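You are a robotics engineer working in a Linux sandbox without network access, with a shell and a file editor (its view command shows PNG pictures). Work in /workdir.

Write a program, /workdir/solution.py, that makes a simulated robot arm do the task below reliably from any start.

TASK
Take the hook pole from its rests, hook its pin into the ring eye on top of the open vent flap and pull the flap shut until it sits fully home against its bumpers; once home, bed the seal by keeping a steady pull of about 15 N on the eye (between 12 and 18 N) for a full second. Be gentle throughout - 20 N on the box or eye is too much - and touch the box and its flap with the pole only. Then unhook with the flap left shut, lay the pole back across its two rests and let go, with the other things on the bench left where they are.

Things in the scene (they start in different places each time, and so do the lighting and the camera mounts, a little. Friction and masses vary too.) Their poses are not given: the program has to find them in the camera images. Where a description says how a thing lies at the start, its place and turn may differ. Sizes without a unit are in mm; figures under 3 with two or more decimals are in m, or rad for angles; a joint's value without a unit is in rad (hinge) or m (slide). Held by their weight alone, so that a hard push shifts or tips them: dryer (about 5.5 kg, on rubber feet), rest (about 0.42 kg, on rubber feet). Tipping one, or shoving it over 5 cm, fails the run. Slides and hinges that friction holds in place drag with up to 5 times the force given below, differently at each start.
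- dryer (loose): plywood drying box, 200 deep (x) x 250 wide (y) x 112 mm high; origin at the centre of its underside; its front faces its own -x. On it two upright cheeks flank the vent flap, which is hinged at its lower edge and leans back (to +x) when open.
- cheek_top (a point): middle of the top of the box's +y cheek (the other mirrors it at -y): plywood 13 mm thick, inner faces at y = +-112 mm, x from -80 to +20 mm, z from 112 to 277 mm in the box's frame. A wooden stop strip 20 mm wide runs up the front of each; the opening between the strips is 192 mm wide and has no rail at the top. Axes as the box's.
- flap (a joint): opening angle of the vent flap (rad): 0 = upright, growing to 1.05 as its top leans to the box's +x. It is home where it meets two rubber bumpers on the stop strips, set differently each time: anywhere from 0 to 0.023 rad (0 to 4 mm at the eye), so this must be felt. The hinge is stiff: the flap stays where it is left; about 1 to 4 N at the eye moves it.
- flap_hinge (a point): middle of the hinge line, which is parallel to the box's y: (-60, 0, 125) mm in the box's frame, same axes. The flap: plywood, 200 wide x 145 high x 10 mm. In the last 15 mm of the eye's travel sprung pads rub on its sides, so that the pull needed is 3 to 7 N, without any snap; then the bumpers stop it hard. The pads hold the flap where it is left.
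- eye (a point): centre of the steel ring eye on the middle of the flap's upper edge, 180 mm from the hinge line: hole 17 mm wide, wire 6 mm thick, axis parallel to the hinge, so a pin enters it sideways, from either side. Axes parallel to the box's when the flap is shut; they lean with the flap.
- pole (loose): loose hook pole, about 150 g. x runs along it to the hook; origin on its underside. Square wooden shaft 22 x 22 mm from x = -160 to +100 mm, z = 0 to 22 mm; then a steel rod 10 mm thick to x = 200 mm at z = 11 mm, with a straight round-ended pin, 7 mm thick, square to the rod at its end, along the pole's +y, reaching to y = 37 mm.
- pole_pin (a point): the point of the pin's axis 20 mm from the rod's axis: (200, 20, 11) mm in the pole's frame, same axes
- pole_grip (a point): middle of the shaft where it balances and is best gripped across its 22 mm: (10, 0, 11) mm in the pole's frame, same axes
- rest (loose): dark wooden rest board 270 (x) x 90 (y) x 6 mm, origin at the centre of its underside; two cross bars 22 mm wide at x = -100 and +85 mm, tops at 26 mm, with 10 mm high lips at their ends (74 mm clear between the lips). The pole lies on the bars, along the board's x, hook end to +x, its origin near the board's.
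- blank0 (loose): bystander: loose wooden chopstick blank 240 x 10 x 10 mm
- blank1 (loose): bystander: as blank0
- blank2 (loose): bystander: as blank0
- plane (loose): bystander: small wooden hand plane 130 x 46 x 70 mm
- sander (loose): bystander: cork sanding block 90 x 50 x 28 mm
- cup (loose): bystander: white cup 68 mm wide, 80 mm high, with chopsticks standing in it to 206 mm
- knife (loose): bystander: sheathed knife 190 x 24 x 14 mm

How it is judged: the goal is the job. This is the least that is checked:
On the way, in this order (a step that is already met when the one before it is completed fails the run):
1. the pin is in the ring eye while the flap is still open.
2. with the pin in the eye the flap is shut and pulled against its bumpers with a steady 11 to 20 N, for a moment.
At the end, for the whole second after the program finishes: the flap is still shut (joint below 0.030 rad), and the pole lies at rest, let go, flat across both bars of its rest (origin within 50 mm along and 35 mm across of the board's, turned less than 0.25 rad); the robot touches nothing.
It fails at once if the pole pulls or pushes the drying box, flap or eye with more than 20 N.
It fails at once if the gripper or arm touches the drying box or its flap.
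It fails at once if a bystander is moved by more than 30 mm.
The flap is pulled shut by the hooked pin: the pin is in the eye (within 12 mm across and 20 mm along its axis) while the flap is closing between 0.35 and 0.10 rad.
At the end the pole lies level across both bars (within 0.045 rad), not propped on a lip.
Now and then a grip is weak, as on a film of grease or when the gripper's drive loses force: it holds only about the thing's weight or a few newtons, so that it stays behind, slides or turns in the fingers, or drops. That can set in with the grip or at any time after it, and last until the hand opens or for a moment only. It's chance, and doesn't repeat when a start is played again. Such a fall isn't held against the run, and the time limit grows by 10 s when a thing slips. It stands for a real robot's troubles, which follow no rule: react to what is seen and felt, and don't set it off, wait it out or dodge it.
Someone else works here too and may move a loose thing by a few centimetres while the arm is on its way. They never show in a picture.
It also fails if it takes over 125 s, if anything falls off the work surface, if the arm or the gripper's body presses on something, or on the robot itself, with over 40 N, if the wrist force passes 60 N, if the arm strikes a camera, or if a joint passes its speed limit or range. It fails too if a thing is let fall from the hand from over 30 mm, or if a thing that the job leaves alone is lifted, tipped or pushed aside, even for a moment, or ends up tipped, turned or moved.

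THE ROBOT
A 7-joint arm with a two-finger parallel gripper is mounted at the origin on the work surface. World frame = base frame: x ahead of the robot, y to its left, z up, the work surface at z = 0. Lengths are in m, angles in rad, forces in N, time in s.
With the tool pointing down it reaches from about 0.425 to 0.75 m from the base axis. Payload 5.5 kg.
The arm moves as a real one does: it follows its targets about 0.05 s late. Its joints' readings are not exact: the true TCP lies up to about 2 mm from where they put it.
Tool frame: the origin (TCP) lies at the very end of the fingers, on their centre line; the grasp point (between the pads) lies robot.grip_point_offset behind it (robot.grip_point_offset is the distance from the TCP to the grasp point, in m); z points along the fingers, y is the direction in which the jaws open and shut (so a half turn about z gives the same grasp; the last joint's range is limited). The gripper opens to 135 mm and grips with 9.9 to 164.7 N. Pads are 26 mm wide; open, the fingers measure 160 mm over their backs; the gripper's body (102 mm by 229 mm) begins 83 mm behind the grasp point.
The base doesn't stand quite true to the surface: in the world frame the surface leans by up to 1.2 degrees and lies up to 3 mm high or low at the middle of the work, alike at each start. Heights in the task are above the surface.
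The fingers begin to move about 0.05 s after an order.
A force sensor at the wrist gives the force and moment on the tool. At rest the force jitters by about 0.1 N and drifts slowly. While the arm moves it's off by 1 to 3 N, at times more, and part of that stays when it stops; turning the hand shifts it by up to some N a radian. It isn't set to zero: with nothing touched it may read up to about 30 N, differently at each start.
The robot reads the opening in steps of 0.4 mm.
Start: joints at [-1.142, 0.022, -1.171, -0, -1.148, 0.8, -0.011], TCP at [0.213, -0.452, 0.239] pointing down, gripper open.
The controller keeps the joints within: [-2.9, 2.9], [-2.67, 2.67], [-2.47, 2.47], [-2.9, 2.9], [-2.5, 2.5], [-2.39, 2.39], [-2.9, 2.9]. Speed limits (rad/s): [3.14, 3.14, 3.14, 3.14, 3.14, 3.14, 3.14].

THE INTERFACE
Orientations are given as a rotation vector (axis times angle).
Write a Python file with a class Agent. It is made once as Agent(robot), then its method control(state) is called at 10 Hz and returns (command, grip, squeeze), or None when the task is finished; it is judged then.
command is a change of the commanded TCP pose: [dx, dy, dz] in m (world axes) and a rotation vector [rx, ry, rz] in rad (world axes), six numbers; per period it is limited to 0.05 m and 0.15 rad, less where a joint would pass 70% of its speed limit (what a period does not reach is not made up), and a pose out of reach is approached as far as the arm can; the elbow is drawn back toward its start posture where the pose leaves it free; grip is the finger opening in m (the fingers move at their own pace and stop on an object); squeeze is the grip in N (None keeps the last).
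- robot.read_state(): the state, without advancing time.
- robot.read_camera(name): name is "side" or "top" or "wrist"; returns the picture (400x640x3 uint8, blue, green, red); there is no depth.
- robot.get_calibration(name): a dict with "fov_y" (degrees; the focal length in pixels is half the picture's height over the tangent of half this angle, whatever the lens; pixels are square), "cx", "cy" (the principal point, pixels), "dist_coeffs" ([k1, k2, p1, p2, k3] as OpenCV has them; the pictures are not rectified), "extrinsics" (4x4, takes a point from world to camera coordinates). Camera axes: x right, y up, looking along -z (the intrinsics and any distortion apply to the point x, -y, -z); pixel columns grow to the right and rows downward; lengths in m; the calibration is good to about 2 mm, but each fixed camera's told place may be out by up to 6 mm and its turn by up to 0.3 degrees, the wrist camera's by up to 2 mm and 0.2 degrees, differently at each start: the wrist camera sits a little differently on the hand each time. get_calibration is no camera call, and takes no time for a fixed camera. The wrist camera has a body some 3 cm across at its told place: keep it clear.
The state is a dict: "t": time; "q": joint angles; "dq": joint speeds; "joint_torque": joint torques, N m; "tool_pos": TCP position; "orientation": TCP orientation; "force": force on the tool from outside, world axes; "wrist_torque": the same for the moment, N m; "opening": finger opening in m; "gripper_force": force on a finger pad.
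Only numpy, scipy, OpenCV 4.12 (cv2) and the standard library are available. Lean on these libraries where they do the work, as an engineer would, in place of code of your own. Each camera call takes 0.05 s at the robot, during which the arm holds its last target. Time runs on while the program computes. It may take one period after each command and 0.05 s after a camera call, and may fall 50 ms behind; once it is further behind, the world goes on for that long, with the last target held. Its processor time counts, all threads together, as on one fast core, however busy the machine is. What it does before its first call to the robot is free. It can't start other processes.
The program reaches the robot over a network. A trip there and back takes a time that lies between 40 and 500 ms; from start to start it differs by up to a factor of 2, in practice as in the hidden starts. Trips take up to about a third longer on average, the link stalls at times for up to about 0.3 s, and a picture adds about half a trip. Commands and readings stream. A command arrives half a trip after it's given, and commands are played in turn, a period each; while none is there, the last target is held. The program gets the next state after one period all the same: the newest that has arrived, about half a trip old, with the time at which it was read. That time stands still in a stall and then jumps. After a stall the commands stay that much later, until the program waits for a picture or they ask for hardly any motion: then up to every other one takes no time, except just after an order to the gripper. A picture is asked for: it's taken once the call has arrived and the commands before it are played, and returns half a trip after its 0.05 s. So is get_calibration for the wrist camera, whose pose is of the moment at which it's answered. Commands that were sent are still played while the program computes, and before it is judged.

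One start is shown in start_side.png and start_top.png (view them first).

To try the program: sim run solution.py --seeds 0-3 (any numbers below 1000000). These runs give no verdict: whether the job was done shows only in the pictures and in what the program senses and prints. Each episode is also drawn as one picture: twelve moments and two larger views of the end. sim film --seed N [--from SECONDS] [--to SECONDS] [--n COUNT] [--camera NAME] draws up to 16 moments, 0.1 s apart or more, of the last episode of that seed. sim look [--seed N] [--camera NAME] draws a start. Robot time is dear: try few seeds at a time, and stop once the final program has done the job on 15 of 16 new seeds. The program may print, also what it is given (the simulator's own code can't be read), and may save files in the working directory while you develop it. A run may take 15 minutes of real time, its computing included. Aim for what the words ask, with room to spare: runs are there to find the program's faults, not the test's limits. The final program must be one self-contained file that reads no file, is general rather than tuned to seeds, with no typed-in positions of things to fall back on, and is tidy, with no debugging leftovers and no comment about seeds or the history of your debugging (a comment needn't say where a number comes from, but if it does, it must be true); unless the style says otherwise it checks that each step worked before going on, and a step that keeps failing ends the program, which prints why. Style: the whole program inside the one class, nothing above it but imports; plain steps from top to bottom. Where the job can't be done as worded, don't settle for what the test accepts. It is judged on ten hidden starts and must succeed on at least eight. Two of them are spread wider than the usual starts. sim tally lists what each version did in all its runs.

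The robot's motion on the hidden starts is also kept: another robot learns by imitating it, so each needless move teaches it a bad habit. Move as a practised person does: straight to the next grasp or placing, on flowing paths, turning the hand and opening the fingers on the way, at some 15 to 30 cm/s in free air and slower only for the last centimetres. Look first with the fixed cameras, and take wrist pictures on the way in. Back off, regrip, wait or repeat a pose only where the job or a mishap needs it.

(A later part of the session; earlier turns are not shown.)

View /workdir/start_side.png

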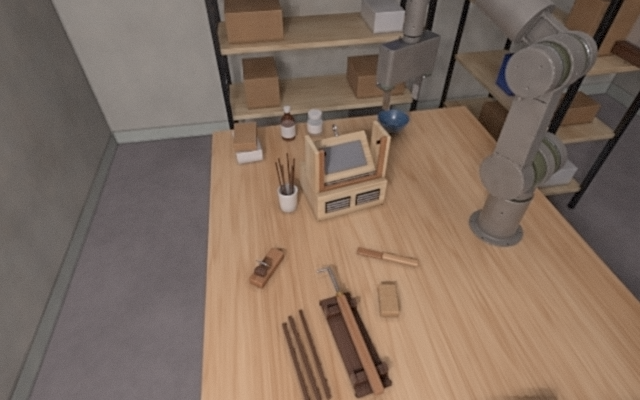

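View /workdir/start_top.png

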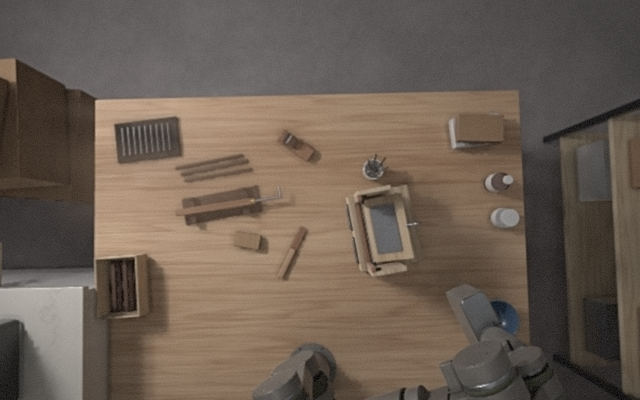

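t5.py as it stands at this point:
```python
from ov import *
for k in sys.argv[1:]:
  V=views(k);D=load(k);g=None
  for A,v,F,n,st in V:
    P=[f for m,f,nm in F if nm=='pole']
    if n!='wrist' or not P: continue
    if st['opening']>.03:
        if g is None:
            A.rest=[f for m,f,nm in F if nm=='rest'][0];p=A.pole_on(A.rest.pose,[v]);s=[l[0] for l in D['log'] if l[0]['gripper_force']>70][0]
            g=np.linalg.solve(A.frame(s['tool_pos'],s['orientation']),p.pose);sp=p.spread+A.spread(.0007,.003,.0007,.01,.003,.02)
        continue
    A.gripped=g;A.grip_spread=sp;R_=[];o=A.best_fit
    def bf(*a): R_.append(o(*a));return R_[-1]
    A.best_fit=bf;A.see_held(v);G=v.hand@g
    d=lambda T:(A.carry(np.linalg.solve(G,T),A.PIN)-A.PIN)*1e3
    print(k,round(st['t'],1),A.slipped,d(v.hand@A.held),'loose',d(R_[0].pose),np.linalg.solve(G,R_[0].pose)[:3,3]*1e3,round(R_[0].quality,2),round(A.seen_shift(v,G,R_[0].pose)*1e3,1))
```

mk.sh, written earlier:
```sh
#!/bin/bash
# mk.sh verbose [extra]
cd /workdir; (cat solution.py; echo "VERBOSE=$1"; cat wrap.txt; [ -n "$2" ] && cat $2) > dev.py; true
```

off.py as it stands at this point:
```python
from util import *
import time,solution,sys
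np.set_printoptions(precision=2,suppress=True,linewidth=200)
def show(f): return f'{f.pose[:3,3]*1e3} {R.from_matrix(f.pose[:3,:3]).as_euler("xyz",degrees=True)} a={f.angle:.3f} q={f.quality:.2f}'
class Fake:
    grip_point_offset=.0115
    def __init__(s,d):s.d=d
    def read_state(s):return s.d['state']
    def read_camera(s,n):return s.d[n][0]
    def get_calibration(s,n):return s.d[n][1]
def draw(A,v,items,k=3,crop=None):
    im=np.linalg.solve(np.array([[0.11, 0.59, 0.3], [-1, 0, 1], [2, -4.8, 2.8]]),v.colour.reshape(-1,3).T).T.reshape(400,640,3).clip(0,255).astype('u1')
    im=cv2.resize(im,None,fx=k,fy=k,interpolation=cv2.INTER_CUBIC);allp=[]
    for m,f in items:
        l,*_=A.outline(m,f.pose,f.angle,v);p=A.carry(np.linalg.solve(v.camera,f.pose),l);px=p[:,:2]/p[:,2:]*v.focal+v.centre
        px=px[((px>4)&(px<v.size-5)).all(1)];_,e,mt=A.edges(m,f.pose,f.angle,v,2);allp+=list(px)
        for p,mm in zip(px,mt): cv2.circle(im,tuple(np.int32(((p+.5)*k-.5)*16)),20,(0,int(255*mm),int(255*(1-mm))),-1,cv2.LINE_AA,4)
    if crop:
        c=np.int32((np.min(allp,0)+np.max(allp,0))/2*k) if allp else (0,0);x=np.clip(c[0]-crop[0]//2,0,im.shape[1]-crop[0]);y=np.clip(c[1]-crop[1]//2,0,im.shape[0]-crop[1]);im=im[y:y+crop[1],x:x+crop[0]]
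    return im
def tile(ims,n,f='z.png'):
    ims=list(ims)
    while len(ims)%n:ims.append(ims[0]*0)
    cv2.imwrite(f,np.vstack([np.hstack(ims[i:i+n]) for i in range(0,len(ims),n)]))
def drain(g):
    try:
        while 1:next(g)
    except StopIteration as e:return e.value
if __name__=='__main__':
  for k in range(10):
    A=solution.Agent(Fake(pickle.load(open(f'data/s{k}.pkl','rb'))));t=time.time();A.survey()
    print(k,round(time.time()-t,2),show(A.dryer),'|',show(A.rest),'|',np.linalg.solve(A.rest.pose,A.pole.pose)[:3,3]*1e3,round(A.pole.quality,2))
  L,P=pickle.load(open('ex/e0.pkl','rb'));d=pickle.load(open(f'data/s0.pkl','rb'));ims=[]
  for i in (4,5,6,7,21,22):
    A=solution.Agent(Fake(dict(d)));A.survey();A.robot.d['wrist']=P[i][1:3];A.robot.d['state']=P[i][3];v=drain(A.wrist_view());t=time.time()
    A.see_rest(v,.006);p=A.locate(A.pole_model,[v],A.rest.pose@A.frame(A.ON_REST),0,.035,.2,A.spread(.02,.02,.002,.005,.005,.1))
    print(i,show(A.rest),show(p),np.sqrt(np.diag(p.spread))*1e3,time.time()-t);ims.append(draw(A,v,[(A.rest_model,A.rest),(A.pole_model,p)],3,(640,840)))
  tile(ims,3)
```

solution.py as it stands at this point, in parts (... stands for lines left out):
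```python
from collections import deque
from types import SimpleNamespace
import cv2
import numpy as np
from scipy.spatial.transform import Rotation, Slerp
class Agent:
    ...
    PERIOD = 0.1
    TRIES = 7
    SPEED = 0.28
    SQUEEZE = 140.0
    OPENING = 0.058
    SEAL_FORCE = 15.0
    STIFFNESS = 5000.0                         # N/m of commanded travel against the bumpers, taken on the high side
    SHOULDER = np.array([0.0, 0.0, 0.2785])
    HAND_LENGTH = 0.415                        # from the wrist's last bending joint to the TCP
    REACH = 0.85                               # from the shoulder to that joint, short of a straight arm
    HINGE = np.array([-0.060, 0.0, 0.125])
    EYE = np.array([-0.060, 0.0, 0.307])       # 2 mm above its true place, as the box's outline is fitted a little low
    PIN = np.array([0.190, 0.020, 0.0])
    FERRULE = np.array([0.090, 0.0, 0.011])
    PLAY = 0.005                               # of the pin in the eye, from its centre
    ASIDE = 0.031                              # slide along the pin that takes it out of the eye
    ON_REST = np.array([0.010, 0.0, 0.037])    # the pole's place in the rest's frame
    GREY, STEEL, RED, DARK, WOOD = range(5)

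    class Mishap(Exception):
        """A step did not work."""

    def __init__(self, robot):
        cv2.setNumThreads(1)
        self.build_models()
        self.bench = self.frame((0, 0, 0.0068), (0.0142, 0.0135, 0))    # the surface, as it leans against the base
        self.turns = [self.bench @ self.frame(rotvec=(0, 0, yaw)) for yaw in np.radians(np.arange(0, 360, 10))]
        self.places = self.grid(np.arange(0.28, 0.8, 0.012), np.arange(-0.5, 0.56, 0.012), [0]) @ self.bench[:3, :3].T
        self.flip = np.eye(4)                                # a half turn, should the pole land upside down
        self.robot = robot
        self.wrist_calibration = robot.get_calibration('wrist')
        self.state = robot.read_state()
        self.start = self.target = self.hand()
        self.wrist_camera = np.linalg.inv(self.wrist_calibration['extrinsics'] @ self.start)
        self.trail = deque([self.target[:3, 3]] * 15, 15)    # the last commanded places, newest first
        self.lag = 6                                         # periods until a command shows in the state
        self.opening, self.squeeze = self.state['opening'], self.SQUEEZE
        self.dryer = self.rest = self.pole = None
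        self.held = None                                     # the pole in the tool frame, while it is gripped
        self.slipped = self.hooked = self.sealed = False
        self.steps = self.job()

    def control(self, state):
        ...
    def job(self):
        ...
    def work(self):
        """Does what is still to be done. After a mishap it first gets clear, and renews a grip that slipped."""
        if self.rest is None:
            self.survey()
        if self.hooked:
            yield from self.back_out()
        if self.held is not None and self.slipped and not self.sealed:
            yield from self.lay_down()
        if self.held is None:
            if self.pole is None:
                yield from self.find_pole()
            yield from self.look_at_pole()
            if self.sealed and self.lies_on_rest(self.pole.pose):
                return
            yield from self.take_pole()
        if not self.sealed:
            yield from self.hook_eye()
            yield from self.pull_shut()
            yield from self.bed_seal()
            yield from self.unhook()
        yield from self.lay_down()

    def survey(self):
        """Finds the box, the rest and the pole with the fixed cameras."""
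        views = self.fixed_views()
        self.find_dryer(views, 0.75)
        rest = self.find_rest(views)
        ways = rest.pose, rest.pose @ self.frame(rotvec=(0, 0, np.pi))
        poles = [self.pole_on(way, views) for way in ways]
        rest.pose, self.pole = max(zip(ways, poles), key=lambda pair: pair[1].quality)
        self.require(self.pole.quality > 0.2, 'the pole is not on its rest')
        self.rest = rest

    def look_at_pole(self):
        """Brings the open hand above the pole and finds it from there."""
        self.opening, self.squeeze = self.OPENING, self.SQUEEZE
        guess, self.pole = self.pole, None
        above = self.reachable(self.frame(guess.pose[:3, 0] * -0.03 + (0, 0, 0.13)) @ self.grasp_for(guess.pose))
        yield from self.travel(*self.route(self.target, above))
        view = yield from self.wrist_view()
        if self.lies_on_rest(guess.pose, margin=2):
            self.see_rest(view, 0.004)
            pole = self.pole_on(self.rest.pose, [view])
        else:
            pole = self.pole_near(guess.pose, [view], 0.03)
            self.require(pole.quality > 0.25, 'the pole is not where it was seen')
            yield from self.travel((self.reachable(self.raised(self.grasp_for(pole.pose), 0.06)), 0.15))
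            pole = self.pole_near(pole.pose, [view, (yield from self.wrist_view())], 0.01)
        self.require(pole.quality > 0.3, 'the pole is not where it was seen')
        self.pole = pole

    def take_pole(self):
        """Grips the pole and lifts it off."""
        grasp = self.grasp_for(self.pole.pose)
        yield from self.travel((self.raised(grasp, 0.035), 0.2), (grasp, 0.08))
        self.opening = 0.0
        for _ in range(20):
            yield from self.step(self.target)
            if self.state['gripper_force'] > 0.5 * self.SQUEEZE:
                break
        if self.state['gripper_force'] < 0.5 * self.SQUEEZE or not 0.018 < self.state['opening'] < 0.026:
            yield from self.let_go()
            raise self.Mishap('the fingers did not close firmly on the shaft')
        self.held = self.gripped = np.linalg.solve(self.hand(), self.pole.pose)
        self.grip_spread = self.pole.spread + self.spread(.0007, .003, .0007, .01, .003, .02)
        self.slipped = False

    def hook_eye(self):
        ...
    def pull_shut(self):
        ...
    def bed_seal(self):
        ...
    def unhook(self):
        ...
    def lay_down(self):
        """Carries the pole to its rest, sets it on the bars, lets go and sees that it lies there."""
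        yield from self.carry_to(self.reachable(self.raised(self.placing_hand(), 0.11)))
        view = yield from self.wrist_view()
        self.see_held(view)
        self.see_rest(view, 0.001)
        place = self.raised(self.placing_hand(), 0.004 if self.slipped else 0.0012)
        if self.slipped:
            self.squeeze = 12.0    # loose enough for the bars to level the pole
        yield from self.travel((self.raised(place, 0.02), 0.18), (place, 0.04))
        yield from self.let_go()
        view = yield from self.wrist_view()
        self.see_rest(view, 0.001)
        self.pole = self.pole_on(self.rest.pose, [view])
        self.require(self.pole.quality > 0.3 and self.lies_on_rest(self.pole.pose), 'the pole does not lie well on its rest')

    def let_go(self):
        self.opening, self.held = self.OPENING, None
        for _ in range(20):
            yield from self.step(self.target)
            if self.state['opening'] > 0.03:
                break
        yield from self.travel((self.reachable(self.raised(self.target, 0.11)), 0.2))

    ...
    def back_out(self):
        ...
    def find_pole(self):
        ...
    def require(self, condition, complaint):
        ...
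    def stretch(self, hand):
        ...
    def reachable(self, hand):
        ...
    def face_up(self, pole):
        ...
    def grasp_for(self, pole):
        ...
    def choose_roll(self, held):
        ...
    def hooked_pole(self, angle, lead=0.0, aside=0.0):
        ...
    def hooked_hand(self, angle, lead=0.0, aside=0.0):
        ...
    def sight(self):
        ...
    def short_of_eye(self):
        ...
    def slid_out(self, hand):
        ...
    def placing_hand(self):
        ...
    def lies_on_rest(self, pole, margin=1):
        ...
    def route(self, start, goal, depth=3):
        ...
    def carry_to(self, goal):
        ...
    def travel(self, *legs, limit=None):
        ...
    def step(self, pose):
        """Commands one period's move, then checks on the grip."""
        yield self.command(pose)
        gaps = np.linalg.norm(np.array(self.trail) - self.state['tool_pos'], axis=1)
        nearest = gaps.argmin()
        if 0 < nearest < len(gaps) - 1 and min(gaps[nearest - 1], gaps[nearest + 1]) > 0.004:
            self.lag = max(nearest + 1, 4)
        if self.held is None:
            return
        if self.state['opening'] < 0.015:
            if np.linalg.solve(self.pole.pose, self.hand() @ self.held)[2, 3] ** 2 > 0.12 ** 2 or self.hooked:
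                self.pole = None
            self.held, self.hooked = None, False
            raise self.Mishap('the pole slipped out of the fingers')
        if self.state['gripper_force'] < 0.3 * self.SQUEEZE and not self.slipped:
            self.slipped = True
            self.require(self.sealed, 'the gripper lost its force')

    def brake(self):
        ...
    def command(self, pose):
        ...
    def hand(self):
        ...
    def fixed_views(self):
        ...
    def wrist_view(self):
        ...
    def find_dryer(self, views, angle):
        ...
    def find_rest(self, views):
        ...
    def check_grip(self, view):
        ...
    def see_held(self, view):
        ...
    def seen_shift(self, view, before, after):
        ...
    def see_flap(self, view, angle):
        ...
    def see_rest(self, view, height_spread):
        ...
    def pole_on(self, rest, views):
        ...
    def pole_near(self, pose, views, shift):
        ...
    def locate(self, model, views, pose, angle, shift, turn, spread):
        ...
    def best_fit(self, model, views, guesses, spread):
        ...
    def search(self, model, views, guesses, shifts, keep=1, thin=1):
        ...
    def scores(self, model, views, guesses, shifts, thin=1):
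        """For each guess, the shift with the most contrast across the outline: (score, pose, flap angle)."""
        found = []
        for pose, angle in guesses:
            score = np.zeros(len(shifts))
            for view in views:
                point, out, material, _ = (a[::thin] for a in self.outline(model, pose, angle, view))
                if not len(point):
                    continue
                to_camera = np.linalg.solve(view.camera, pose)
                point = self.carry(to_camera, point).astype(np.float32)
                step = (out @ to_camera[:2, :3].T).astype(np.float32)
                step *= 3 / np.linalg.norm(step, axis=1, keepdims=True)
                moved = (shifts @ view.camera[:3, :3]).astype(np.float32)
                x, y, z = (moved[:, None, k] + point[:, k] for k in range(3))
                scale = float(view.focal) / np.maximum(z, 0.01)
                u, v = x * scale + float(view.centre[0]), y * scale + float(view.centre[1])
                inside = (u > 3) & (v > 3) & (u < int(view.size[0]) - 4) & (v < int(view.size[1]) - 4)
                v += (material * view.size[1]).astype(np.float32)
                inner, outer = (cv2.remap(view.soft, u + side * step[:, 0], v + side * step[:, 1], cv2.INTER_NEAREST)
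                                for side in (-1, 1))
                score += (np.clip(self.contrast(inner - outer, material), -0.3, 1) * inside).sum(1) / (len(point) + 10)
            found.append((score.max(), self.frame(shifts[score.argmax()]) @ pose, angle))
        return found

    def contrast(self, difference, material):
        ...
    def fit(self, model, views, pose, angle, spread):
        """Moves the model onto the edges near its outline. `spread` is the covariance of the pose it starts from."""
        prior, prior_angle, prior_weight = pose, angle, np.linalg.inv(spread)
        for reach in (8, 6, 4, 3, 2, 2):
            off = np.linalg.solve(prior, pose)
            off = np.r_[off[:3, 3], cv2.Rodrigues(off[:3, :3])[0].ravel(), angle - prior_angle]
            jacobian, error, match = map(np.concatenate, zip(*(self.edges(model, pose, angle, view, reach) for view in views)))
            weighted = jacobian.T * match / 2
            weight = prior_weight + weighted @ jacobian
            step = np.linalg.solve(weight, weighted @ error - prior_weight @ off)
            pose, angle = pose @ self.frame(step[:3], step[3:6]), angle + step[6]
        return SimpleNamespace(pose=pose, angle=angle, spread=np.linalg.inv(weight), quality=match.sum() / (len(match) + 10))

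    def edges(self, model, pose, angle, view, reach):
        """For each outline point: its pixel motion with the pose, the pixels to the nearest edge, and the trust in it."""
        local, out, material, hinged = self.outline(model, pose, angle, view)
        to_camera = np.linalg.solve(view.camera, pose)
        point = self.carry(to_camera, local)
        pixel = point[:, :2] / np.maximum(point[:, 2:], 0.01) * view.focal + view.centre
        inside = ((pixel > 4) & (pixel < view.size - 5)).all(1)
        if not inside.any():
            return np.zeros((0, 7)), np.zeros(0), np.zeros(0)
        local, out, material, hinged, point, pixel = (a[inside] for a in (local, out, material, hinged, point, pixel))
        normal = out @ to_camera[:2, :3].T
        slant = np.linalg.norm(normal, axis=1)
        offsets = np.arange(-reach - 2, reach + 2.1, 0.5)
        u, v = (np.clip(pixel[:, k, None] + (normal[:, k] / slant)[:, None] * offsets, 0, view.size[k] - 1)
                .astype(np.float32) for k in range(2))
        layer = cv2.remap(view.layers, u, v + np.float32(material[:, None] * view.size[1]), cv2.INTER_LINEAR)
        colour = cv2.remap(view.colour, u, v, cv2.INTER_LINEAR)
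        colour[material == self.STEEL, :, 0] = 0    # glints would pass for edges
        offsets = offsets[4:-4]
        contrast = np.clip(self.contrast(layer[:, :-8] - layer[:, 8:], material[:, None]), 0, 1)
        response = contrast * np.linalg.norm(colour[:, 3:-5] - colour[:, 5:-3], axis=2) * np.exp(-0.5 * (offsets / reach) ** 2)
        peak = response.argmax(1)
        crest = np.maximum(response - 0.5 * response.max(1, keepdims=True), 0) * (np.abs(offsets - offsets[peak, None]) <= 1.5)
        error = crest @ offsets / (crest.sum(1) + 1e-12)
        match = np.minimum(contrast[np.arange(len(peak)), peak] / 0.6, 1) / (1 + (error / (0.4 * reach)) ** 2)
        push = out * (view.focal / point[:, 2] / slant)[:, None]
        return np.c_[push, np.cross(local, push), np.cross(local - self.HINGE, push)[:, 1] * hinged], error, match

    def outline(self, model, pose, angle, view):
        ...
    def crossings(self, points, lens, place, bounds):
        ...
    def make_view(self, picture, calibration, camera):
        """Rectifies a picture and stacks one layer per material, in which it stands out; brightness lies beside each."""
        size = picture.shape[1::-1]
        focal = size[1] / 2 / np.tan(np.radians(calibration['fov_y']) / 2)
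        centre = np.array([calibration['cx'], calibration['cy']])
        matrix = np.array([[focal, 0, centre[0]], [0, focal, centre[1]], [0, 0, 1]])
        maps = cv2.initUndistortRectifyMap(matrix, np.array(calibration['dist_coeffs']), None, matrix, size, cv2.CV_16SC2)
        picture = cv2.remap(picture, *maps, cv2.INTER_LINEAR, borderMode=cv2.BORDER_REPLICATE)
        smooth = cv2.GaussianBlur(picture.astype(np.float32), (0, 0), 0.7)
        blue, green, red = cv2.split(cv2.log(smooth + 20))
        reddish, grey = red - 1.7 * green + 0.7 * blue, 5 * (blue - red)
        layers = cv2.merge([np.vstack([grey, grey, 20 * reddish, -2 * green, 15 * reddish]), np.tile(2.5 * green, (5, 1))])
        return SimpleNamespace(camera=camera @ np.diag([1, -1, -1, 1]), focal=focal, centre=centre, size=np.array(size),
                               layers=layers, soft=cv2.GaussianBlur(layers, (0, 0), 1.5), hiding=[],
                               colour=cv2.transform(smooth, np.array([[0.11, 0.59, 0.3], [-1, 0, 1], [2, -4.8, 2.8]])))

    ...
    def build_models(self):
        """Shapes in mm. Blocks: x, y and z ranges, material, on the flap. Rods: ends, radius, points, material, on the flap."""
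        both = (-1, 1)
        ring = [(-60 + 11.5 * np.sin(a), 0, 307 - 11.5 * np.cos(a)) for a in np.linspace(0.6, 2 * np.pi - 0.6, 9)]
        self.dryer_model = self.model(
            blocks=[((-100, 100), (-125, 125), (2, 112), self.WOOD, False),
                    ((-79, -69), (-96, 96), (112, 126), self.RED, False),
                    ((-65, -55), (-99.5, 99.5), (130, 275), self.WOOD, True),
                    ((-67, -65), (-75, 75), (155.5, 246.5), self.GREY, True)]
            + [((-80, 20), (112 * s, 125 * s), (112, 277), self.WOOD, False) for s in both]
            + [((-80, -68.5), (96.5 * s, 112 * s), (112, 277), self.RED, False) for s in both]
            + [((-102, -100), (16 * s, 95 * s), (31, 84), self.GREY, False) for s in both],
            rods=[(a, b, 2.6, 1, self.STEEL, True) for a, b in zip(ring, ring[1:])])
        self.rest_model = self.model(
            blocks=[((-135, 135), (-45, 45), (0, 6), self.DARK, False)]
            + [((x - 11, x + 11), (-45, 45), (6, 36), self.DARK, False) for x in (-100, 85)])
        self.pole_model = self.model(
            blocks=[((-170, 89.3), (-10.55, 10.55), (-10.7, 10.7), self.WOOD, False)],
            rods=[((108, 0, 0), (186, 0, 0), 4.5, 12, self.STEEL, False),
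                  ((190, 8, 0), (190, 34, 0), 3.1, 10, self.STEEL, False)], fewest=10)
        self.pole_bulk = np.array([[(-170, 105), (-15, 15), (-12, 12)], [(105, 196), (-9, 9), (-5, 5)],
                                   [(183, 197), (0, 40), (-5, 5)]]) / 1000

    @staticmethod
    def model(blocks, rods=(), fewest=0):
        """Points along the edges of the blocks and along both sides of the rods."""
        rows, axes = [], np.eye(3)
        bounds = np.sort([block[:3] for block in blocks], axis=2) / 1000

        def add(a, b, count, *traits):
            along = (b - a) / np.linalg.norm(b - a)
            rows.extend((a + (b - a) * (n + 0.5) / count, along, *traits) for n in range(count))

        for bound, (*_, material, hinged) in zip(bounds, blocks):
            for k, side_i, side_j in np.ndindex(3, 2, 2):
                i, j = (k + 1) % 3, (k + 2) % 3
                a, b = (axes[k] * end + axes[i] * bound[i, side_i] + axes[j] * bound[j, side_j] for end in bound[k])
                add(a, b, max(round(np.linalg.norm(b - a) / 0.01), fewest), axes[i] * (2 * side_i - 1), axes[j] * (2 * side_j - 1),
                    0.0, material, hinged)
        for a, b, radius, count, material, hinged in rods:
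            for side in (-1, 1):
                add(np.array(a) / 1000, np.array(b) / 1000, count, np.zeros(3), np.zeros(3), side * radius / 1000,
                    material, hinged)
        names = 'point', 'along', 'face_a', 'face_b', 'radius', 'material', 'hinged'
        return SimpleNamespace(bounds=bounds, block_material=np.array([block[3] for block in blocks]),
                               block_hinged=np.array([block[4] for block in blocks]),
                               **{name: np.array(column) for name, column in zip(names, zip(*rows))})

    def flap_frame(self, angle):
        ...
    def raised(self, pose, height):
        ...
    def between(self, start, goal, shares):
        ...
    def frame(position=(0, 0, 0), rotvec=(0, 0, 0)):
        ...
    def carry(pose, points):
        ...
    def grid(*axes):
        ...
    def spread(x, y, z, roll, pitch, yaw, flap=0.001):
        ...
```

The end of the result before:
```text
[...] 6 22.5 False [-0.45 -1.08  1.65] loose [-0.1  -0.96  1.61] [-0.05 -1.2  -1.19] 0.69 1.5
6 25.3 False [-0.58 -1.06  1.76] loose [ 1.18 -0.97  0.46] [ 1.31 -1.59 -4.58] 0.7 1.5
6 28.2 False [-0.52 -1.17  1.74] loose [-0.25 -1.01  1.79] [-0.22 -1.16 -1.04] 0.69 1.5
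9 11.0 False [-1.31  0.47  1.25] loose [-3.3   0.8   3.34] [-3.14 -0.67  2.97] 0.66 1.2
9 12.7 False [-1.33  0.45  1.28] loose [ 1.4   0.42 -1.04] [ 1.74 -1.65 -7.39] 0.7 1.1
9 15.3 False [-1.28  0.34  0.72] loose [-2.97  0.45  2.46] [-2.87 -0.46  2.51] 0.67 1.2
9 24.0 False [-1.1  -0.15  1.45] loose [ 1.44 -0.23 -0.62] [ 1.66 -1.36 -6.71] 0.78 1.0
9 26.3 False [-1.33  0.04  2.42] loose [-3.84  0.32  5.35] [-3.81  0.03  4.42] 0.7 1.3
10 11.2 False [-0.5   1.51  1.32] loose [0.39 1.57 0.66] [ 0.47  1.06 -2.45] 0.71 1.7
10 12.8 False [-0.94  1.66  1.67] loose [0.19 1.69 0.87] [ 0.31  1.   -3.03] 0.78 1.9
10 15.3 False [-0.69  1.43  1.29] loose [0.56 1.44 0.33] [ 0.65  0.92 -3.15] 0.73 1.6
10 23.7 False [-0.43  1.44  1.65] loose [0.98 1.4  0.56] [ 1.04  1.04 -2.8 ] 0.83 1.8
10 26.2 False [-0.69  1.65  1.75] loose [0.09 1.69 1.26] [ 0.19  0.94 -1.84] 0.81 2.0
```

```bash
cd /workdir; python3 - <<'E'
s=open('solution.py').read()
def rep(a,b):
    global s
    assert a in s,a
    s=s.replace(a,b)
rep("""                score += (np.clip(self.contrast(inner - outer, material), -0.3, 1) * inside).sum(1) / (len(point) + 10)""",
"""                worth = self.WORTH[material]
                score += (np.clip(self.contrast(inner - outer, material), -0.3, 1) * inside) @ worth / (worth.sum() + 10)""")
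rep("WOOD = range(5)\n","WOOD = range(5)\n    WORTH = np.array([1, 1, 1, 1, 0.4], np.float32)    # how much an edge of each material says about a match\n")
rep("jacobian, error, match = map(","jacobian, error, match, worth = map(")
rep("quality=match.sum() / (len(match) + 10))","quality=match @ worth / (worth.sum() + 10))")
rep("return np.zeros((0, 7)), np.zeros(0), np.zeros(0)","return np.zeros((0, 7)), np.zeros(0), np.zeros(0), np.zeros(0)")
rep("[:, 1] * hinged], error, match","[:, 1] * hinged], error, match, self.WORTH[material]")
rep("blocks=[((-170, 89.3), (-10.55, 10.55), (-10.7, 10.7), self.WOOD, False)],\n            rods=[","blocks=[((-170, 89.3), (-10.55, 10.55), (-10.7, 10.7), self.WOOD, False)],\n            rods=[((89.3, -8, 10.7), (89.3, 8, 10.7), 0.01, 10, self.RED, False),\n                  ")
rep(", fewest=10)",")")
rep("rods=(), fewest=0","rods=()");rep("max(round(np.linalg.norm(b - a) / 0.01), fewest)","round(np.linalg.norm(b - a) / 0.01)")
rep("""        poles = [self.pole_on(way, views) for way in ways]
        rest.pose, self.pole = max(zip(ways, poles), key=lambda pair: pair[1].quality)
""","""        poles = [[self.pole_on(way, [view]) for view in views] for way in ways]
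        best = np.argmax([top.quality + side.quality for top, side in poles])
        rest.pose, self.pole = ways[best], poles[best][0]
""")
open('solution.py','w').write(s)
E
sed -i 's/_,e,mt=A.edges/_,e,mt,_=A.edges/' off.py; sed -i 's/Q\[-4:\]/Q[-8:]/' t6.py
OMP_NUM_THREADS=1 python3 t6.py 0 1 2 3 4 5 6 7 8 9 10 11;  python3 t5.py 0 1 2 3 4 5 7 9 10 11| cut -c1-120 | awk '{print}' | head -60
```

```text
0 survey 0.73s box [-1.75 -0.95  0.55] 0.01 q 0.64 [] rest [7.78 1.03] pole q [0.31 0.3  0.43 0.42 0.47 0.33 0.46 0.46]
     [ 0.3  0.1 -0.2] a0.821 q0.66/0.17/0.65 [ 0.1 -0.7  1. ] a0.817 q0.68/0.16/0.67 [-1.9  0.  -0.2] a0.053 q0.69/0.23/0.55 [-2.9  0.  -0.7] a-0.001 q0.68/0.29/0.54
1 survey 0.67s box [ 8.65 -0.43 -2.14] 0.04 q 0.64 [] rest [ 9.22 -0.35] pole q [0.25 0.25 0.18 0.24 0.46 0.46 0.35 0.38]
     [ 0.5  0.3 -0.6] a0.749 q0.59/0.27/0.39 [ 0.9  0.1 -0.8] a0.748 q0.59/0.24/0.37 [-0.6  0.1  0.4] a0.707 q0.59/0.25/0.37 [-0.7  0.2  0.2] a-0.009 q0.64/0.23/0.56
2 survey 0.71s box [-2.01  3.55  2.73] -0.03 q 0.52 [] rest [-4.8   9.81] pole q [0.23 0.23 0.3  0.39 0.45 0.45 0.43 0.42]
     [ 1.4  0.3 -1.2] a0.657 q0.60/0.15/0.55 [ 0.3  0.1 -0. ] a0.654 q0.63/0.12/0.45 [ 0.4  0.3 -0.2] a0.621 q0.59/0.10/0.50 [-0.3  0.3 -0. ] a-0.010 q0.58/0.29/0.46
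3 survey 0.70s box [-1.5  -7.08 -0.45] -0.0 q 0.63 [0.39] rest [ 2.25 -6.72] pole q [0.22 0.23 0.14 0.16 0.44 0.44 0.44 0.45]
     [-0.2 -0.2  0.1] a0.566 q0.53/0.13/0.53 [-0.3 -0.1  0.5] a0.564 q0.50/0.12/0.42 [-1.4 -0.   1.1] a0.513 q0.52/0.18/0.37 [-1.2  0.1  0.8] a-0.017 q0.63/0.24/0.49
4 survey 0.72s box [ 0.1  -1.75 -0.41] -0.0 q 0.64 [0.33] rest [-0.66 -1.38] pole q [0.23 0.29 0.34 0.34 0.47 0.31 0.38 0.32]
     [-0.3 -0.1  0.1] a0.743 q0.57/0.16/0.59 [-0.2 -0.2  1. ] a0.760 q0.66/0.17/0.66 [-0.2 -0.2  0.4] a0.721 q0.68/0.18/0.68 [-0.8  0.1  0.7] a0.003 q0.67/0.21/0.52
5 survey 0.73s box [ 0.16 -1.24 -1.56] -0.01 q 0.60 [] rest [0.31 1.81] pole q [0.23 0.26 0.18 0.2  0.43 0.42 0.43 0.43]
     [-0.3 -0.3 -0.5] a0.566 q0.56/0.10/0.53 [ 0.6  0.1 -1. ] a0.553 q0.47/0.13/0.28 [ 1.2  0.2 -1.8] a0.498 q0.58/0.13/0.40
6 survey 0.72s box [-0.09 -0.29  0.25] -0.0 q 0.61 [] rest [ 1.01 -5.37] pole q [0.23 0.22 0.41 0.4  0.46 0.47 0.47 0.32]
     [ 1.7  0.2 -2.8] a0.652 q0.55/0.16/0.53 [ 1.7  0.2 -2.8] a0.653 q0.58/0.17/0.56
7 survey 0.69s box [-2.05 -3.18 -3.05] 0.05 q 0.58 [] rest [-0.07 -6.58] pole q [0.22 0.2  0.25 0.26 0.44 0.44 0.2  0.29]
     [-0.1  0.1  0. ] a0.885 q0.54/0.22/0.53 [-0.1 -0.1  0.8] a0.879 q0.59/0.14/0.57 [-0.2  0.1  0.6] a0.833 q0.58/0.16/0.56 [0.  0.3 0.4] a0.013 q0.63/0.23/0.51
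8 survey 0.71s box [-1.25 -6.43  1.93] -0.0 q 0.55 [] rest [ 2.82 -4.02] pole q [0.21 0.25 0.35 0.29 0.47 0.47 0.48 0.48]
     
9 survey 0.71s box [ 5.27  4.06 -2.43] 0.05 q 0.65 [] rest [10.72  1.94] pole q [0.31 0.31 0.23 0.23 0.47 0.47 0.47 0.38]
     [0. 0. 0.] a0.798 q0.66/0.17/0.65 [-0.4 -0.1  0.8] a0.772 q0.66/0.17/0.64 [-0.3  0.   0.4] a0.732 q0.63/0.17/0.64 [-0.5  0.2  0.5] a0.019 q0.67/0.30/0.49
10 survey 0.67s box [-3.4   0.74  0.18] 0.05 q 0.65 [] rest [ 1.17 -0.61] pole q [0.21 0.22 0.3  0.27 0.47 0.47 0.31 0.3 ]
     [-0.8  0.3  0. ] a0.710 q0.55/0.22/0.55 [-1.6 -0.2  1.7] a0.697 q0.58/0.20/0.55 [-0.3 -0.1  0.4] a0.674 q0.56/0.22/0.56 [-1.1  0.2  0.5] a-0.017 q0.67/0.28/0.54
11 survey 0.70s box [  2.69 -13.47  -1.52] 0.0 q 0.53 [0.28] rest [-5.86 -3.06] pole q [0.24 0.24 0.33 0.32 0.46 0.46 0.42 0.42]
     [-0.7 -0.4  0.7] a0.594 q0.59/0.11/0.61 [-0.4 -0.2  0.5] a0.586 q0.55/0.13/0.44 [-0.3 -0.   0.5] a0.549 q0.62/0.14/0.62 [-0.6  0.3  0.5] a0.019 q0.66/0.25/0.52
0 11.2 False [-0.94  0.38  1.14] loose [ 12.    -0.85 -10.82] [12.46  0.25  3.93] 0.57 9.2
0 12.7 False [-0.91  0.55  1.18] loose [ 15.87  -0.92 -14.41] [16.16 -0.65 -3.35] 0.6 9.2
0 16.7 True [ 13.79  -0.99 -10.37] loose [ 13.79  -0.99 -10.37] [14.01 -0.1   0.48] 0.65 9.5
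0 32.8 False [-1.04  0.22  1.69] loose [-1.44  0.34  2.36] [-1.38 -0.06  0.26] 0.69 0.8
0 35.5 False [-0.91  0.07  1.44] loose [ 14.19  -1.32 -12.53] [14.51 -0.32  0.08] 0.7 9.3
1 12.0 False [-0.69  0.02  1.8 ] loose [ 14.53  -1.26 -12.1 ] [14.85 -0.33  0.52] 0.56 9.8
1 13.9 True [ 14.75  -1.17 -12.15] loose [ 14.75  -1.17 -12.15] [15.07 -0.32  0.36] 0.67 9.9
1 16.6 False [-0.38  0.05  0.72] loose [ 16.55  -1.52 -15.08] [16.84 -0.76 -3.17] 0.59 9.6
1 29.3 False [-0.52 -0.27  2.09] loose [-0.75 -0.15  2.6 ] [-0.75 -0.08  0.96] 0.69 1.4
1 31.9 False [-0.41 -0.51  1.72] loose [-0.72 -0.29  2.41] [-0.73 -0.11  0.91] 0.62 1.3
2 11.8 False [-1.25  1.33  0.69] loose [ 2.21  1.16 -2.35] [ 2.58 -1.19 -8.68] 0.64 1.2
2 13.6 True [ 16.33  -0.09 -15.67] loose [ 16.33  -0.09 -15.67] [16.53  0.31 -6.03] 0.67 8.6
2 16.2 True [ 16.41  -0.17 -16.46] loose [ 16.41  -0.17 -16.46] [16.63  0.37 -6.39] 0.6 8.4
2 27.1 False [-1.25  1.25  0.95] loose [ 3.47  0.68 -3.18] [  3.7    0.07 -11.07] 0.66 1.5
2 29.9 True [ 17.12  -0.86 -16.1 ] loose [ 17.12  -0.86 -16.1 ] [17.26  0.17 -6.51] 0.65 8.8
3 11.2 False [-0.28 -1.13  1.22] loose [ 12.34  -2.31 -10.38] [12.87 -0.77  5.75] 0.59 10.2
3 12.9 True [ 16.1   -2.64 -13.9 ] loose [ 16.1   -2.64 -13.9 ] [16.42 -1.6  -1.13] 0.62 10.1
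3 15.6 True [ 16.29  -2.52 -14.13] loose [ 16.29  -2.52 -14.13] [16.64 -1.69 -1.24] 0.58 10.2
3 25.9 True [ 12.68  -2.57 -10.24] loose [ 12.68  -2.57 -10.24] [13.14 -0.78  5.3 ] 0.68 10.3
3 28.2 False [-0.19 -0.72  1.61] loose [-3.01 -0.2   5.74] [-2.82 -1.95  5.99] 0.5 2.2
4 11.1 True [ 17.66  -1.02 -15.43] loose [ 17.66  -1.02 -15.43] [18.02 -1.42 -4.49] 0.52 10.1
4 12.6 True [ 15.91  -0.97 -12.2 ] loose [ 15.91  -0.97 -12.2 ] [16.24 -1.   -1.  ] 0.58 10.5
4 15.0 True [ 16.7   -1.42 -14.14] loose [ 16.7   -1.42 -14.14] [17.07 -1.32 -2.15] 0.52 10.3
4 23.4 False [-0.39  0.52  1.44] loose [ 15.94  -0.95 -13.66] [16.34 -1.14 -1.64] 0.64 10.0
4 26.0 False [ 0.11 -0.28  0.89] loose [ 4.82 -0.72 -3.37] [ 5.1  -2.32 -9.78] 0.72 1.1
5 14.1 True [ 12.3   -1.67 -11.08] loose [ 12.3   -1.67 -11.08] [12.66  0.19  3.31] 0.66 9.1
5 24.4 True [ 15.2   -1.58 -15.61] loose [ 15.2   -1.58 -15.61] [15.55 -0.65 -2.48] 0.61 8.7
5 26.2 True [ 15.7   -1.52 -16.03] loose [ 15.7   -1.52 -16.03] [16.07 -0.81 -3.08] 0.64 8.8
5 29.1 True [ 15.23  -1.73 -16.08] loose [ 15.23  -1.73 -16.08] [15.61 -0.62 -2.41] 0.6 8.7
5 38.7 True [ 16.56  -1.63 -16.55] loose [ 16.56  -1.63 -16.55] [16.8  -0.95 -5.57] 0.64 8.6
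5 41.1 True [ 9.88 -0.95 -9.91] loose [ 9.88 -0.95 -9.91] [10.46  0.67  6.82] 0.64 8.7
7 11.6 False [-0.99 -0.71  1.77] loose [-5.22 -0.04  5.92] [-5.24  0.43  9.06] 0.63 0.8
7 13.3 False [-1.16 -0.64  2.11] loose [-1.83 -0.47  2.99] [-1.85 -0.26  1.67] 0.63 1.1
7 16.1 False [-0.86 -0.44  1.35] loose [-0.84 -0.36  1.56] [-0.85 -0.22 -0.12] 0.58 0.7
7 26.0 True [11.01 -1.81 -8.65] loose [11.01 -1.81 -8.65] [11.48  0.48  7.64] 0.63 10.0
7 28.4 False [-0.77 -1.02  1.97] loose [ 15.44  -2.45 -12.56] [15.64 -0.65 -0.51] 0.55 10.0
9 11.0 False [-1.17  0.49  1.14] loose [ 2.38  0.3  -1.96] [ 2.75 -2.   -8.69] 0.56 0.9
9 12.7 False [-1.34  0.5   1.29] loose [ 1.78  0.33 -1.39] [ 2.12 -1.76 -7.91] 0.59 1.1
9 15.3 False [-1.17  0.33  0.62] loose [ 0.3   0.19 -0.63] [ 0.49 -1.26 -4.17] 0.56 1.1
9 24.0 True [ 14.56  -1.59 -13.01] loose [ 14.56  -1.59 -13.01] [14.87 -0.76 -0.79] 0.69 9.2
9 26.3 True [ 14.19  -0.95 -11.66] loose [ 14.19  -0.95 -11.66] [14.51 -1.27 -1.31] 0.61 9.1
10 11.2 True [ 17.49  -0.13 -15.41] loose [ 17.49  -0.13 -15.41] [17.76  0.69 -3.87] 0.6 10.2
10 12.8 False [-0.98  1.63  1.67] loose [0.37 1.63 0.69] [ 0.49  0.91 -3.49] 0.65 1.8
10 15.3 True [ 17.45  -0.07 -15.61] loose [ 17.45  -0.07 -15.61] [17.73  0.76 -3.76] 0.61 10.2
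10 23.7 False [-0.41  1.41  1.6 ] loose [1.3  1.31 0.23] [ 1.38  0.93 -3.4 ] 0.71 1.7
10 26.2 False [-0.73  1.62  1.75] loose [0.38 1.64 0.97] [ 0.51  0.75 -2.66] 0.71 1.9
11 11.0 True [ 17.12  -1.29 -15.46] loose [ 17.12  -1.29 -15.46] [17.44 -1.37 -4.61] 0.6 9.6
11 12.5 False [-0.4   0.11  0.68] loose [ 16.83  -1.4  -15.4 ] [17.15 -1.23 -4.1 ] 0.61 9.5
11 15.1 False [-0.59  0.41  0.79] loose [ 16.9   -1.2  -15.48] [17.24 -1.16 -4.07] 0.58 9.6
11 21.0 False [-0.25  0.09  0.71] loose [ 1.47 -0.03 -0.79] [ 1.6  -1.08 -3.62] 0.67 0.4
11 23.5 False [-0.48 -0.21  0.99] loose [10.54 -1.19 -9.18] [11.16  0.01  7.58] 0.67 9.6
```

```bash
cd /workdir; python3 - <<'E'
s=open('solution.py').read()
def rep(a,b):
    global s
    assert a in s,a
    s=s.replace(a,b)
rep("GREY, STEEL, RED, DARK, WOOD = range(5)","GREY, STEEL, BRASS, RED, DARK, WOOD = range(6)")
rep("[1, 1, 1, 1, 0.4]","[1, 1, 1, 1, 1, 0.4]")
rep("[grey, grey, 20 * reddish, -2 * green, 15 * reddish]), np.tile(2.5 * green, (5, 1))])","[grey, grey, -12 * reddish, 20 * reddish, -2 * green, 15 * reddish]),\n                            np.tile(2.5 * green, (6, 1))])")
rep("((89.3, -8, 10.7), (89.3, 8, 10.7), 0.01, 10, self.RED, False)","((96, -5, 10.3), (96, 5, 10.3), 5.8, 8, self.BRASS, False)")
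rep("""[top.quality + side.quality for top, side in poles])""","""[top.quality + side.quality + 0.05 * top.pose[:3, 0] @ self.dryer.pose[:3, 0] for top, side in poles])""")
open('solution.py','w').write(s)
E
OMP_NUM_THREADS=1 python3 t6.py 0 1 2 3 4 5 6 7 8 9 10 11 | grep survey | sed 's/.*pole q//';  python3 t5.py 0 1 2 3 4 5 7 9 10 11| cut -c1-120 | awk '{print}' | head -60
```

```text
 [0.3  0.3  0.44 0.44 0.5  0.5  0.53 0.53]
 [0.25 0.24 0.17 0.19 0.5  0.51 0.36 0.4 ]
 [0.22 0.22 0.38 0.39 0.45 0.45 0.38 0.38]
 [0.2  0.2  0.23 0.29 0.49 0.49 0.44 0.44]
 [0.3  0.34 0.42 0.36 0.52 0.38 0.45 0.42]
 [0.22 0.21 0.16 0.19 0.5  0.5  0.47 0.47]
 [0.22 0.21 0.24 0.41 0.49 0.49 0.52 0.41]
 [0.19 0.17 0.29 0.28 0.44 0.44 0.36 0.36]
 [0.2  0.24 0.35 0.35 0.49 0.49 0.47 0.47]
 [0.3  0.3  0.17 0.18 0.49 0.49 0.51 0.4 ]
 [0.19 0.18 0.3  0.28 0.51 0.51 0.34 0.33]
 [0.24 0.22 0.31 0.31 0.48 0.48 0.45 0.45]
0 11.2 False [-0.84  0.4   1.18] loose [ 1.53  0.35 -0.79] [ 1.78 -1.02 -6.86] 0.63 0.9
0 12.7 False [-0.8   0.56  1.21] loose [ 1.81  0.46 -0.98] [ 2.09 -1.14 -7.43] 0.65 0.8
0 16.7 False [-0.82  0.21  2.72] loose [2.02 0.13 0.78] [ 2.32 -1.   -7.47] 0.67 2.0
0 32.8 False [-0.76  0.21  1.59] loose [ 1.77  0.1  -0.46] [ 1.99 -0.91 -6.94] 0.74 0.9
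0 35.5 False [-0.76  0.16  1.45] loose [ 2.95 -0.06 -1.77] [ 3.26 -1.67 -9.09] 0.78 0.7
1 12.0 False [-0.43  0.03  1.74] loose [ 2.71 -0.11 -0.91] [ 2.9  -0.98 -7.04] 0.59 1.2
1 13.9 False [-0.55  0.23  1.98] loose [ 2.34  0.07 -0.36] [ 2.57 -0.99 -6.72] 0.68 1.3
1 16.6 False [-0.24  0.09  0.76] loose [ 2.49 -0.09 -1.66] [ 2.65 -1.01 -6.47] 0.6 0.5
1 29.3 False [-0.36 -0.23  2.09] loose [ 2.64 -0.44 -0.36] [ 2.8  -0.95 -6.79] 0.73 1.6
1 31.9 False [-0.22 -0.48  1.7 ] loose [ 3.49 -0.8  -1.4 ] [ 3.62 -0.91 -8.09] 0.68 1.6
2 11.8 False [-0.99  1.35  0.55] loose [ 2.22  1.2  -2.27] [ 2.6  -1.21 -8.69] 0.67 1.2
2 13.6 False [-0.78  1.41  0.35] loose [ 3.6   1.01 -3.56] [  3.87   0.05 -11.4 ] 0.68 1.6
2 16.2 False [-0.68  1.33 -0.39] loose [ 3.31  0.94 -3.96] [  3.53   0.1  -11.06] 0.61 1.8
2 27.1 False [-1.01  1.17  0.78] loose [ 3.23  0.74 -2.87] [  3.47   0.05 -10.99] 0.7 1.5
2 29.9 False [-0.86  0.72  0.66] loose [ 2.71  0.41 -2.44] [ 2.92 -0.12 -9.96] 0.67 1.4
3 11.2 False [-0.37 -1.08  1.36] loose [ 3.54 -1.35 -2.02] [ 3.79 -2.55 -8.71] 0.69 1.6
3 12.9 False [-0.23 -1.15  1.25] loose [ 3.22 -1.33 -1.74] [ 3.44 -2.41 -7.83] 0.67 1.6
3 15.6 False [-0.36 -1.14  1.28] loose [ 3.87 -1.38 -2.39] [ 4.14 -2.74 -9.31] 0.66 1.6
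3 25.9 False [-0.23 -1.42  1.59] loose [ 4.57 -1.75 -2.55] [  4.85  -2.85 -10.59] 0.75 2.1
3 28.2 False [-0.27 -0.74  1.7 ] loose [ 2.54 -0.34  6.12] [  3.73  -3.29 -11.91] 0.62 6.3
4 11.1 False [-0.55  0.27  1.45] loose [ 3.65  0.08 -2.15] [ 4.04 -2.13 -9.61] 0.58 0.9
4 12.6 False [-0.84  0.34  2.96] loose [ 3.35  0.27 -0.42] [ 3.83 -2.14 -9.23] 0.66 2.0
4 15.0 False [-0.39  0.01  1.49] loose [ 3.77 -0.21 -1.95] [ 4.12 -2.08 -9.3 ] 0.6 1.2
4 23.4 False [-0.52  0.57  1.59] loose [ 3.46  0.31 -1.84] [ 3.85 -1.98 -8.83] 0.73 1.1
4 26.0 False [-0.08 -0.31  1.1 ] loose [ 4.44 -0.66 -2.94] [ 4.73 -2.22 -9.7 ] 0.8 1.1
5 14.1 False [-0.9  -0.38  1.33] loose [ 2.61 -0.67 -1.68] [ 2.79 -1.05 -8.85] 0.72 0.9
5 24.4 False [-0.89  0.09 -0.18] loose [ 3.14 -0.27 -3.91] [  3.4   -1.56 -10.48] 0.69 1.2
5 26.2 False [-0.76  0.09 -0.28] loose [ 3.05 -0.22 -3.78] [ 3.29 -1.46 -9.9 ] 0.71 1.1
5 29.1 False [-0.7  -0.13 -0.75] loose [ 2.9  -0.46 -4.12] [ 3.1  -1.46 -9.8 ] 0.66 1.3
5 38.7 False [-0.83  0.05  0.04] loose [ 2.58 -0.2  -3.04] [ 2.82 -1.37 -9.72] 0.67 1.3
5 41.1 False [-1.06  0.02  0.51] loose [ 2.44 -0.29 -2.58] [ 2.62 -0.85 -9.37] 0.7 1.3
7 11.6 False [-0.46 -0.64  1.5 ] loose [-0.59 -0.54  1.82] [-0.62 -0.26  0.53] 0.73 1.1
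7 13.3 False [-0.67 -0.59  1.87] loose [-1.26 -0.43  2.66] [-1.27 -0.3   1.56] 0.71 1.2
7 16.1 False [-0.44 -0.39  1.18] loose [ 3.96 -0.79 -2.72] [ 4.1  -0.96 -9.48] 0.68 1.0
7 26.0 False [-0.61 -0.63  2.05] loose [ 2.51 -0.85 -0.49] [ 2.65 -1.14 -6.89] 0.69 1.6
7 28.4 False [-0.48 -0.97  1.88] loose [ 4.57 -1.22 -2.3 ] [  4.93  -2.5  -11.52] 0.63 1.9
9 11.0 False [-0.86  0.51  0.96] loose [ 2.44  0.33 -1.91] [ 2.83 -2.01 -8.8 ] 0.59 0.9
9 12.7 False [-0.9   0.5   1.01] loose [ 2.12  0.32 -1.59] [ 2.45 -1.75 -7.92] 0.63 0.8
9 15.3 False [-0.86  0.35  0.45] loose [ 2.2   0.06 -2.28] [ 2.5  -1.76 -8.16] 0.59 1.0
9 24.0 False [-0.89 -0.14  1.33] loose [ 2.14 -0.32 -1.18] [ 2.4  -1.57 -8.04] 0.74 0.9
9 26.3 False [-1.3   0.06  2.36] loose [-0.6   0.23  2.46] [-0.37 -1.09 -3.48] 0.63 1.4
10 11.2 False [-0.8   1.43  1.6 ] loose [ 2.27  1.38 -1.  ] [ 2.45  0.54 -6.91] 0.69 1.6
10 12.8 False [-0.82  1.67  1.61] loose [0.75 1.64 0.42] [ 0.87  0.91 -3.58] 0.75 1.8
10 15.3 False [-0.66  1.48  1.32] loose [ 2.58  1.29 -1.45] [ 2.77  0.44 -7.53] 0.67 1.5
10 23.7 False [-0.42  1.45  1.68] loose [1.27 1.38 0.35] [ 1.37  0.87 -3.66] 0.79 1.8
10 26.2 False [-0.75  1.66  1.83] loose [ 2.5   1.54 -0.89] [ 2.76  0.14 -7.5 ] 0.79 1.9
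11 11.0 False [-0.6   0.26  1.01] loose [ 2.38  0.07 -1.53] [ 2.67 -1.58 -7.74] 0.62 0.6
11 12.5 False [-0.55  0.18  0.86] loose [ 2.31 -0.01 -1.63] [ 2.55 -1.47 -7.42] 0.65 0.6
11 15.1 False [-0.6   0.46  0.84] loose [ 2.4   0.29 -1.72] [ 2.71 -1.61 -7.7 ] 0.63 0.6
11 21.0 False [-0.42  0.17  0.9 ] loose [ 2.46  0.   -1.6 ] [ 2.71 -1.48 -7.44] 0.73 0.5
11 23.5 False [-0.61  0.05  1.2 ] loose [ 4.2  -0.55 -3.08] [  4.49  -1.95 -10.5 ] 0.76 0.8
```

```bash
cd /workdir; python3 - <<'E'
s=open('solution.py').read()
def rep(a,b):
    global s
    assert a in s,a
    s=s.replace(a,b)
rep("(-10.55, 10.55), (-10.7, 10.7)","(-10.25, 10.25), (-10.4, 10.4)");rep("(186, 0, 0), 4.5,","(186, 0, 0), 4.4,")
rep("""        if self.held is not None and self.slipped and not self.sealed:
            yield from self.lay_down()
        if self.held is None:
            if self.pole is None:
                yield from self.find_pole()
            yield from self.look_at_pole()
            if self.sealed and self.lies_on_rest(self.pole.pose):
                return
            yield from self.take_pole()
""","""        if self.held is None:
            if self.pole is None:
                yield from self.find_pole()
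            yield from self.look_at_pole()
            if self.sealed and self.lies_on_rest(self.pole.pose):
                return
            yield from self.take_pole()
        if (self.slipped or self.limp) and not self.sealed:
            yield from self.lay_down()
            yield from self.take_pole()
""")
rep("""            if self.state['gripper_force'] > 0.5 * self.SQUEEZE:
                break
        if self.state['gripper_force'] < 0.5 * self.SQUEEZE or""","""            if self.state['gripper_force'] > 0.9 * self.SQUEEZE:
                break
        if self.state['gripper_force'] < 0.9 * self.SQUEEZE or""")
rep("        self.slipped = False\n\n","        self.slipped, self.limp = False, 0\n\n")
rep("        self.slipped = self.hooked = self.sealed = False\n","        self.slipped = self.hooked = self.sealed = False\n        self.limp = 0                                        # periods for which the gripper has lacked force\n")
rep("""        if self.state['gripper_force'] < 0.3 * self.SQUEEZE and not self.slipped:
            self.slipped = True
            self.require(self.sealed, 'the gripper lost its force')
""","""        self.limp = self.limp + 1 if self.state['gripper_force'] < 0.6 * self.squeeze else 0
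        self.require(self.sealed or self.slipped or self.limp != (2 if self.hooked else 4), 'the gripper lost its force')
""")
rep("""        yield from self.carry_to(self.reachable(self.raised(self.placing_hand(), 0.11)))
""","""        if np.linalg.norm((self.placing_hand() - self.target)[:3, 3]) > 0.06:
            yield from self.carry_to(self.reachable(self.raised(self.placing_hand(), 0.11)))
""")
rep("limit=7","limit=9")
rep("        self.opening, self.held = self.OPENING, None\n","        self.opening, self.squeeze, self.held = self.OPENING, self.SQUEEZE, None\n")
rep("        self.opening, self.squeeze = self.OPENING, self.SQUEEZE\n        guess","        self.opening, self.squeeze = self.OPENING, self.SQUEEZE\n        guess")
open('solution.py','w').write(s)
E
python3 t5.py 0 2 3 4 7 9 | cut -c1-120 | awk 'NR%3==0'
cat > inj.txt <<'E'
_Log=Agent
class Agent(_Log):
    def control(s,state):
        out=super().control(state)
        if out is None: return None
        s.cnt=getattr(s,'cnt',{});s.cnt[s.phase]=s.cnt.get(s.phase,0)+1
        if s.phase==PHASE and s.cnt[s.phase]==COUNT: s.left=LEN; print('INJECT',round(state['t'],1))
        if getattr(s,'left',0)>0:
            s.left-=1; return out[0],0.035,out[2]
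        return out
E
inj(){ (cat inj.txt; echo "PHASE,COUNT,LEN='$1',$2,3") > inj2.txt; ./mk.sh $4 inj2.txt; cp dev.py dev_$1$2.py; sim run dev_$1$2.py --seeds $3 | grep -v "printed"; }
declare -f inj > inj.sh; inj hook_eye 16 12 1; inj bed_seal 10 13 0
```

```text
0 16.7 False [-0.95  0.27  2.86] loose [1.47 0.21 1.24] [ 1.73 -0.89 -6.12] 0.66 1.9
2 11.8 False [-1.05  1.46  0.58] loose [ 1.87  1.25 -2.  ] [ 2.24 -1.19 -7.79] 0.66 1.3
2 27.1 False [-0.93  1.16  0.68] loose [ 2.92  0.84 -2.63] [  3.18  -0.12 -10.31] 0.69 1.5
3 12.9 False [-0.35 -1.07  1.35] loose [ 2.64 -1.24 -1.24] [ 2.83 -2.35 -6.45] 0.66 1.5
3 28.2 False [-0.06 -0.97  1.49] loose [ 1.81 -0.32  6.73] [  2.87  -3.07 -10.21] 0.62 6.2
4 15.0 False [-0.49  0.11  1.61] loose [ 3.04 -0.04 -1.29] [ 3.35 -1.88 -7.67] 0.59 1.1
7 11.6 False [-0.5  -0.61  1.52] loose [-1.46 -0.42  2.6 ] [-1.52  0.11  2.46] 0.71 1.0
7 26.0 False [-0.72 -0.59  2.16] loose [-1.88 -0.39  3.56] [-1.93  0.06  2.89] 0.67 1.4
9 12.7 False [-0.99  0.58  1.07] loose [ 1.52  0.44 -1.09] [ 1.83 -1.65 -6.44] 0.62 0.8
9 26.3 False [-1.39  0.21  2.45] loose [-1.17  0.36  2.94] [-0.95 -1.02 -2.11] 0.63 1.4
seed 12: stopped at 22.29 s: the force at the wrist passed 60 N (22.29 s, 1.6 s of it while the program computed)
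  peaks (forces smoothed over 0.04 s; joint_speed as a share of its limit): {'wrist_N': 61.96, 'joint_speed': 0.32}
    log 12
      0.1 dryer [486.9 -87.2   2. ] [ -0.82   0.75 -95.73] a=0.633 q=0.68 eye=[ 485.7 -138.6  273. ]
      0.1 rest [554.4 318.9   3.9] [  0.55  -0.98 103.95] a=0.000 q=0.68
      0.1 pole [529.8 345.   41.6] [  0.6   -0.95 101.32] a=0.000 q=0.29
      0.1 pole [515.4 363.7  42. ] [  0.56  -0.97 103.93] a=0.000 q=0.45
      0.1 pole [556.3 325.5  40.9] [ -0.57   0.96 -77.08] a=0.000 q=0.51
      0.1 pole [552.4 319.4  41. ] [ -0.57   0.96 -76.94] a=0.000 q=0.57
    0.1 look_at_pole
      6.3 rest [551.2 315.    6.2] [ -0.53   0.98 -74.99] a=0.000 q=0.63
      6.3 pole [552.1 319.9  44.3] [ -0.53   0.81 -77.12] a=0.000 q=0.75
    5.9 take_pole
    8.3 hook_eye
    INJECT 9.8
    At 10.5 s: the gripper lost its force.
    10.5 brake
    10.8 lay_down
    At 10.9 s: the pole slipped out of the fingers.
    10.9 find_pole
      14.3 pole [480.8 221.   23.6] [ -0.34   0.48 -70.8 ] a=0.000 q=0.49
      14.3 pole [480.9 221.6  24.9] [179.64   0.86 -70.84] a=0.000 q=0.43
      14.3 pole [504.4 227.5  25. ] [ -0.72   1.96 -80.75] a=0.000 q=0.43
      14.3 pole [585.7   0.7   9.1] [  -0.84    5.12 -167.1 ] a=0.000 q=0.28
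      14.3 pole [503.7 229.8  20.7] [179.17   0.48 -80.63] a=0.000 q=0.33
    14.3 look_at_pole
      20.0 pole [476.4 222.   28.2] [ -0.59   1.48 -70.28] a=0.000 q=0.74
      21.4 pole [477.5 216.7  13.7] [ -0.62  -0.7  -70.36] a=0.000 q=0.79
    21.0 take_pole
seed 12 drawn, picture: /workdir/pics/film_25_12.png
1 run
seed 13: ran (50.63 s, 2.35 s of it while the program computed)
  peaks (forces smoothed over 0.04 s; joint_speed as a share of its limit): {'wrist_N': 14.6, 'joint_speed': 0.31}
    log 13
    INJECT 18.5
    At 19.1 s: the gripper lost its force.
    At 19.8 s: the pole slipped out of the fingers.
    Done: the flap is shut, its seal is bedded and the pole is back on its rest.
    SUM roll 0 lag 4 hookF 3.0 pullF 8.5 sealF 14.7 held 2.0s sealT 4.7 arcF [[ 8.7  1.6 -0.9]] tare [ 0.3 -0.3 -0.1] flap [0.53, 0.581, 0.568, 0.523, 0.04, 0.045, 0.045, 0.02] minq {'dryer': 0.51, 'rest': 0.5, 'pole': 0.02}
seed 13 drawn, picture: /workdir/pics/film_26_13.png
1 run
```

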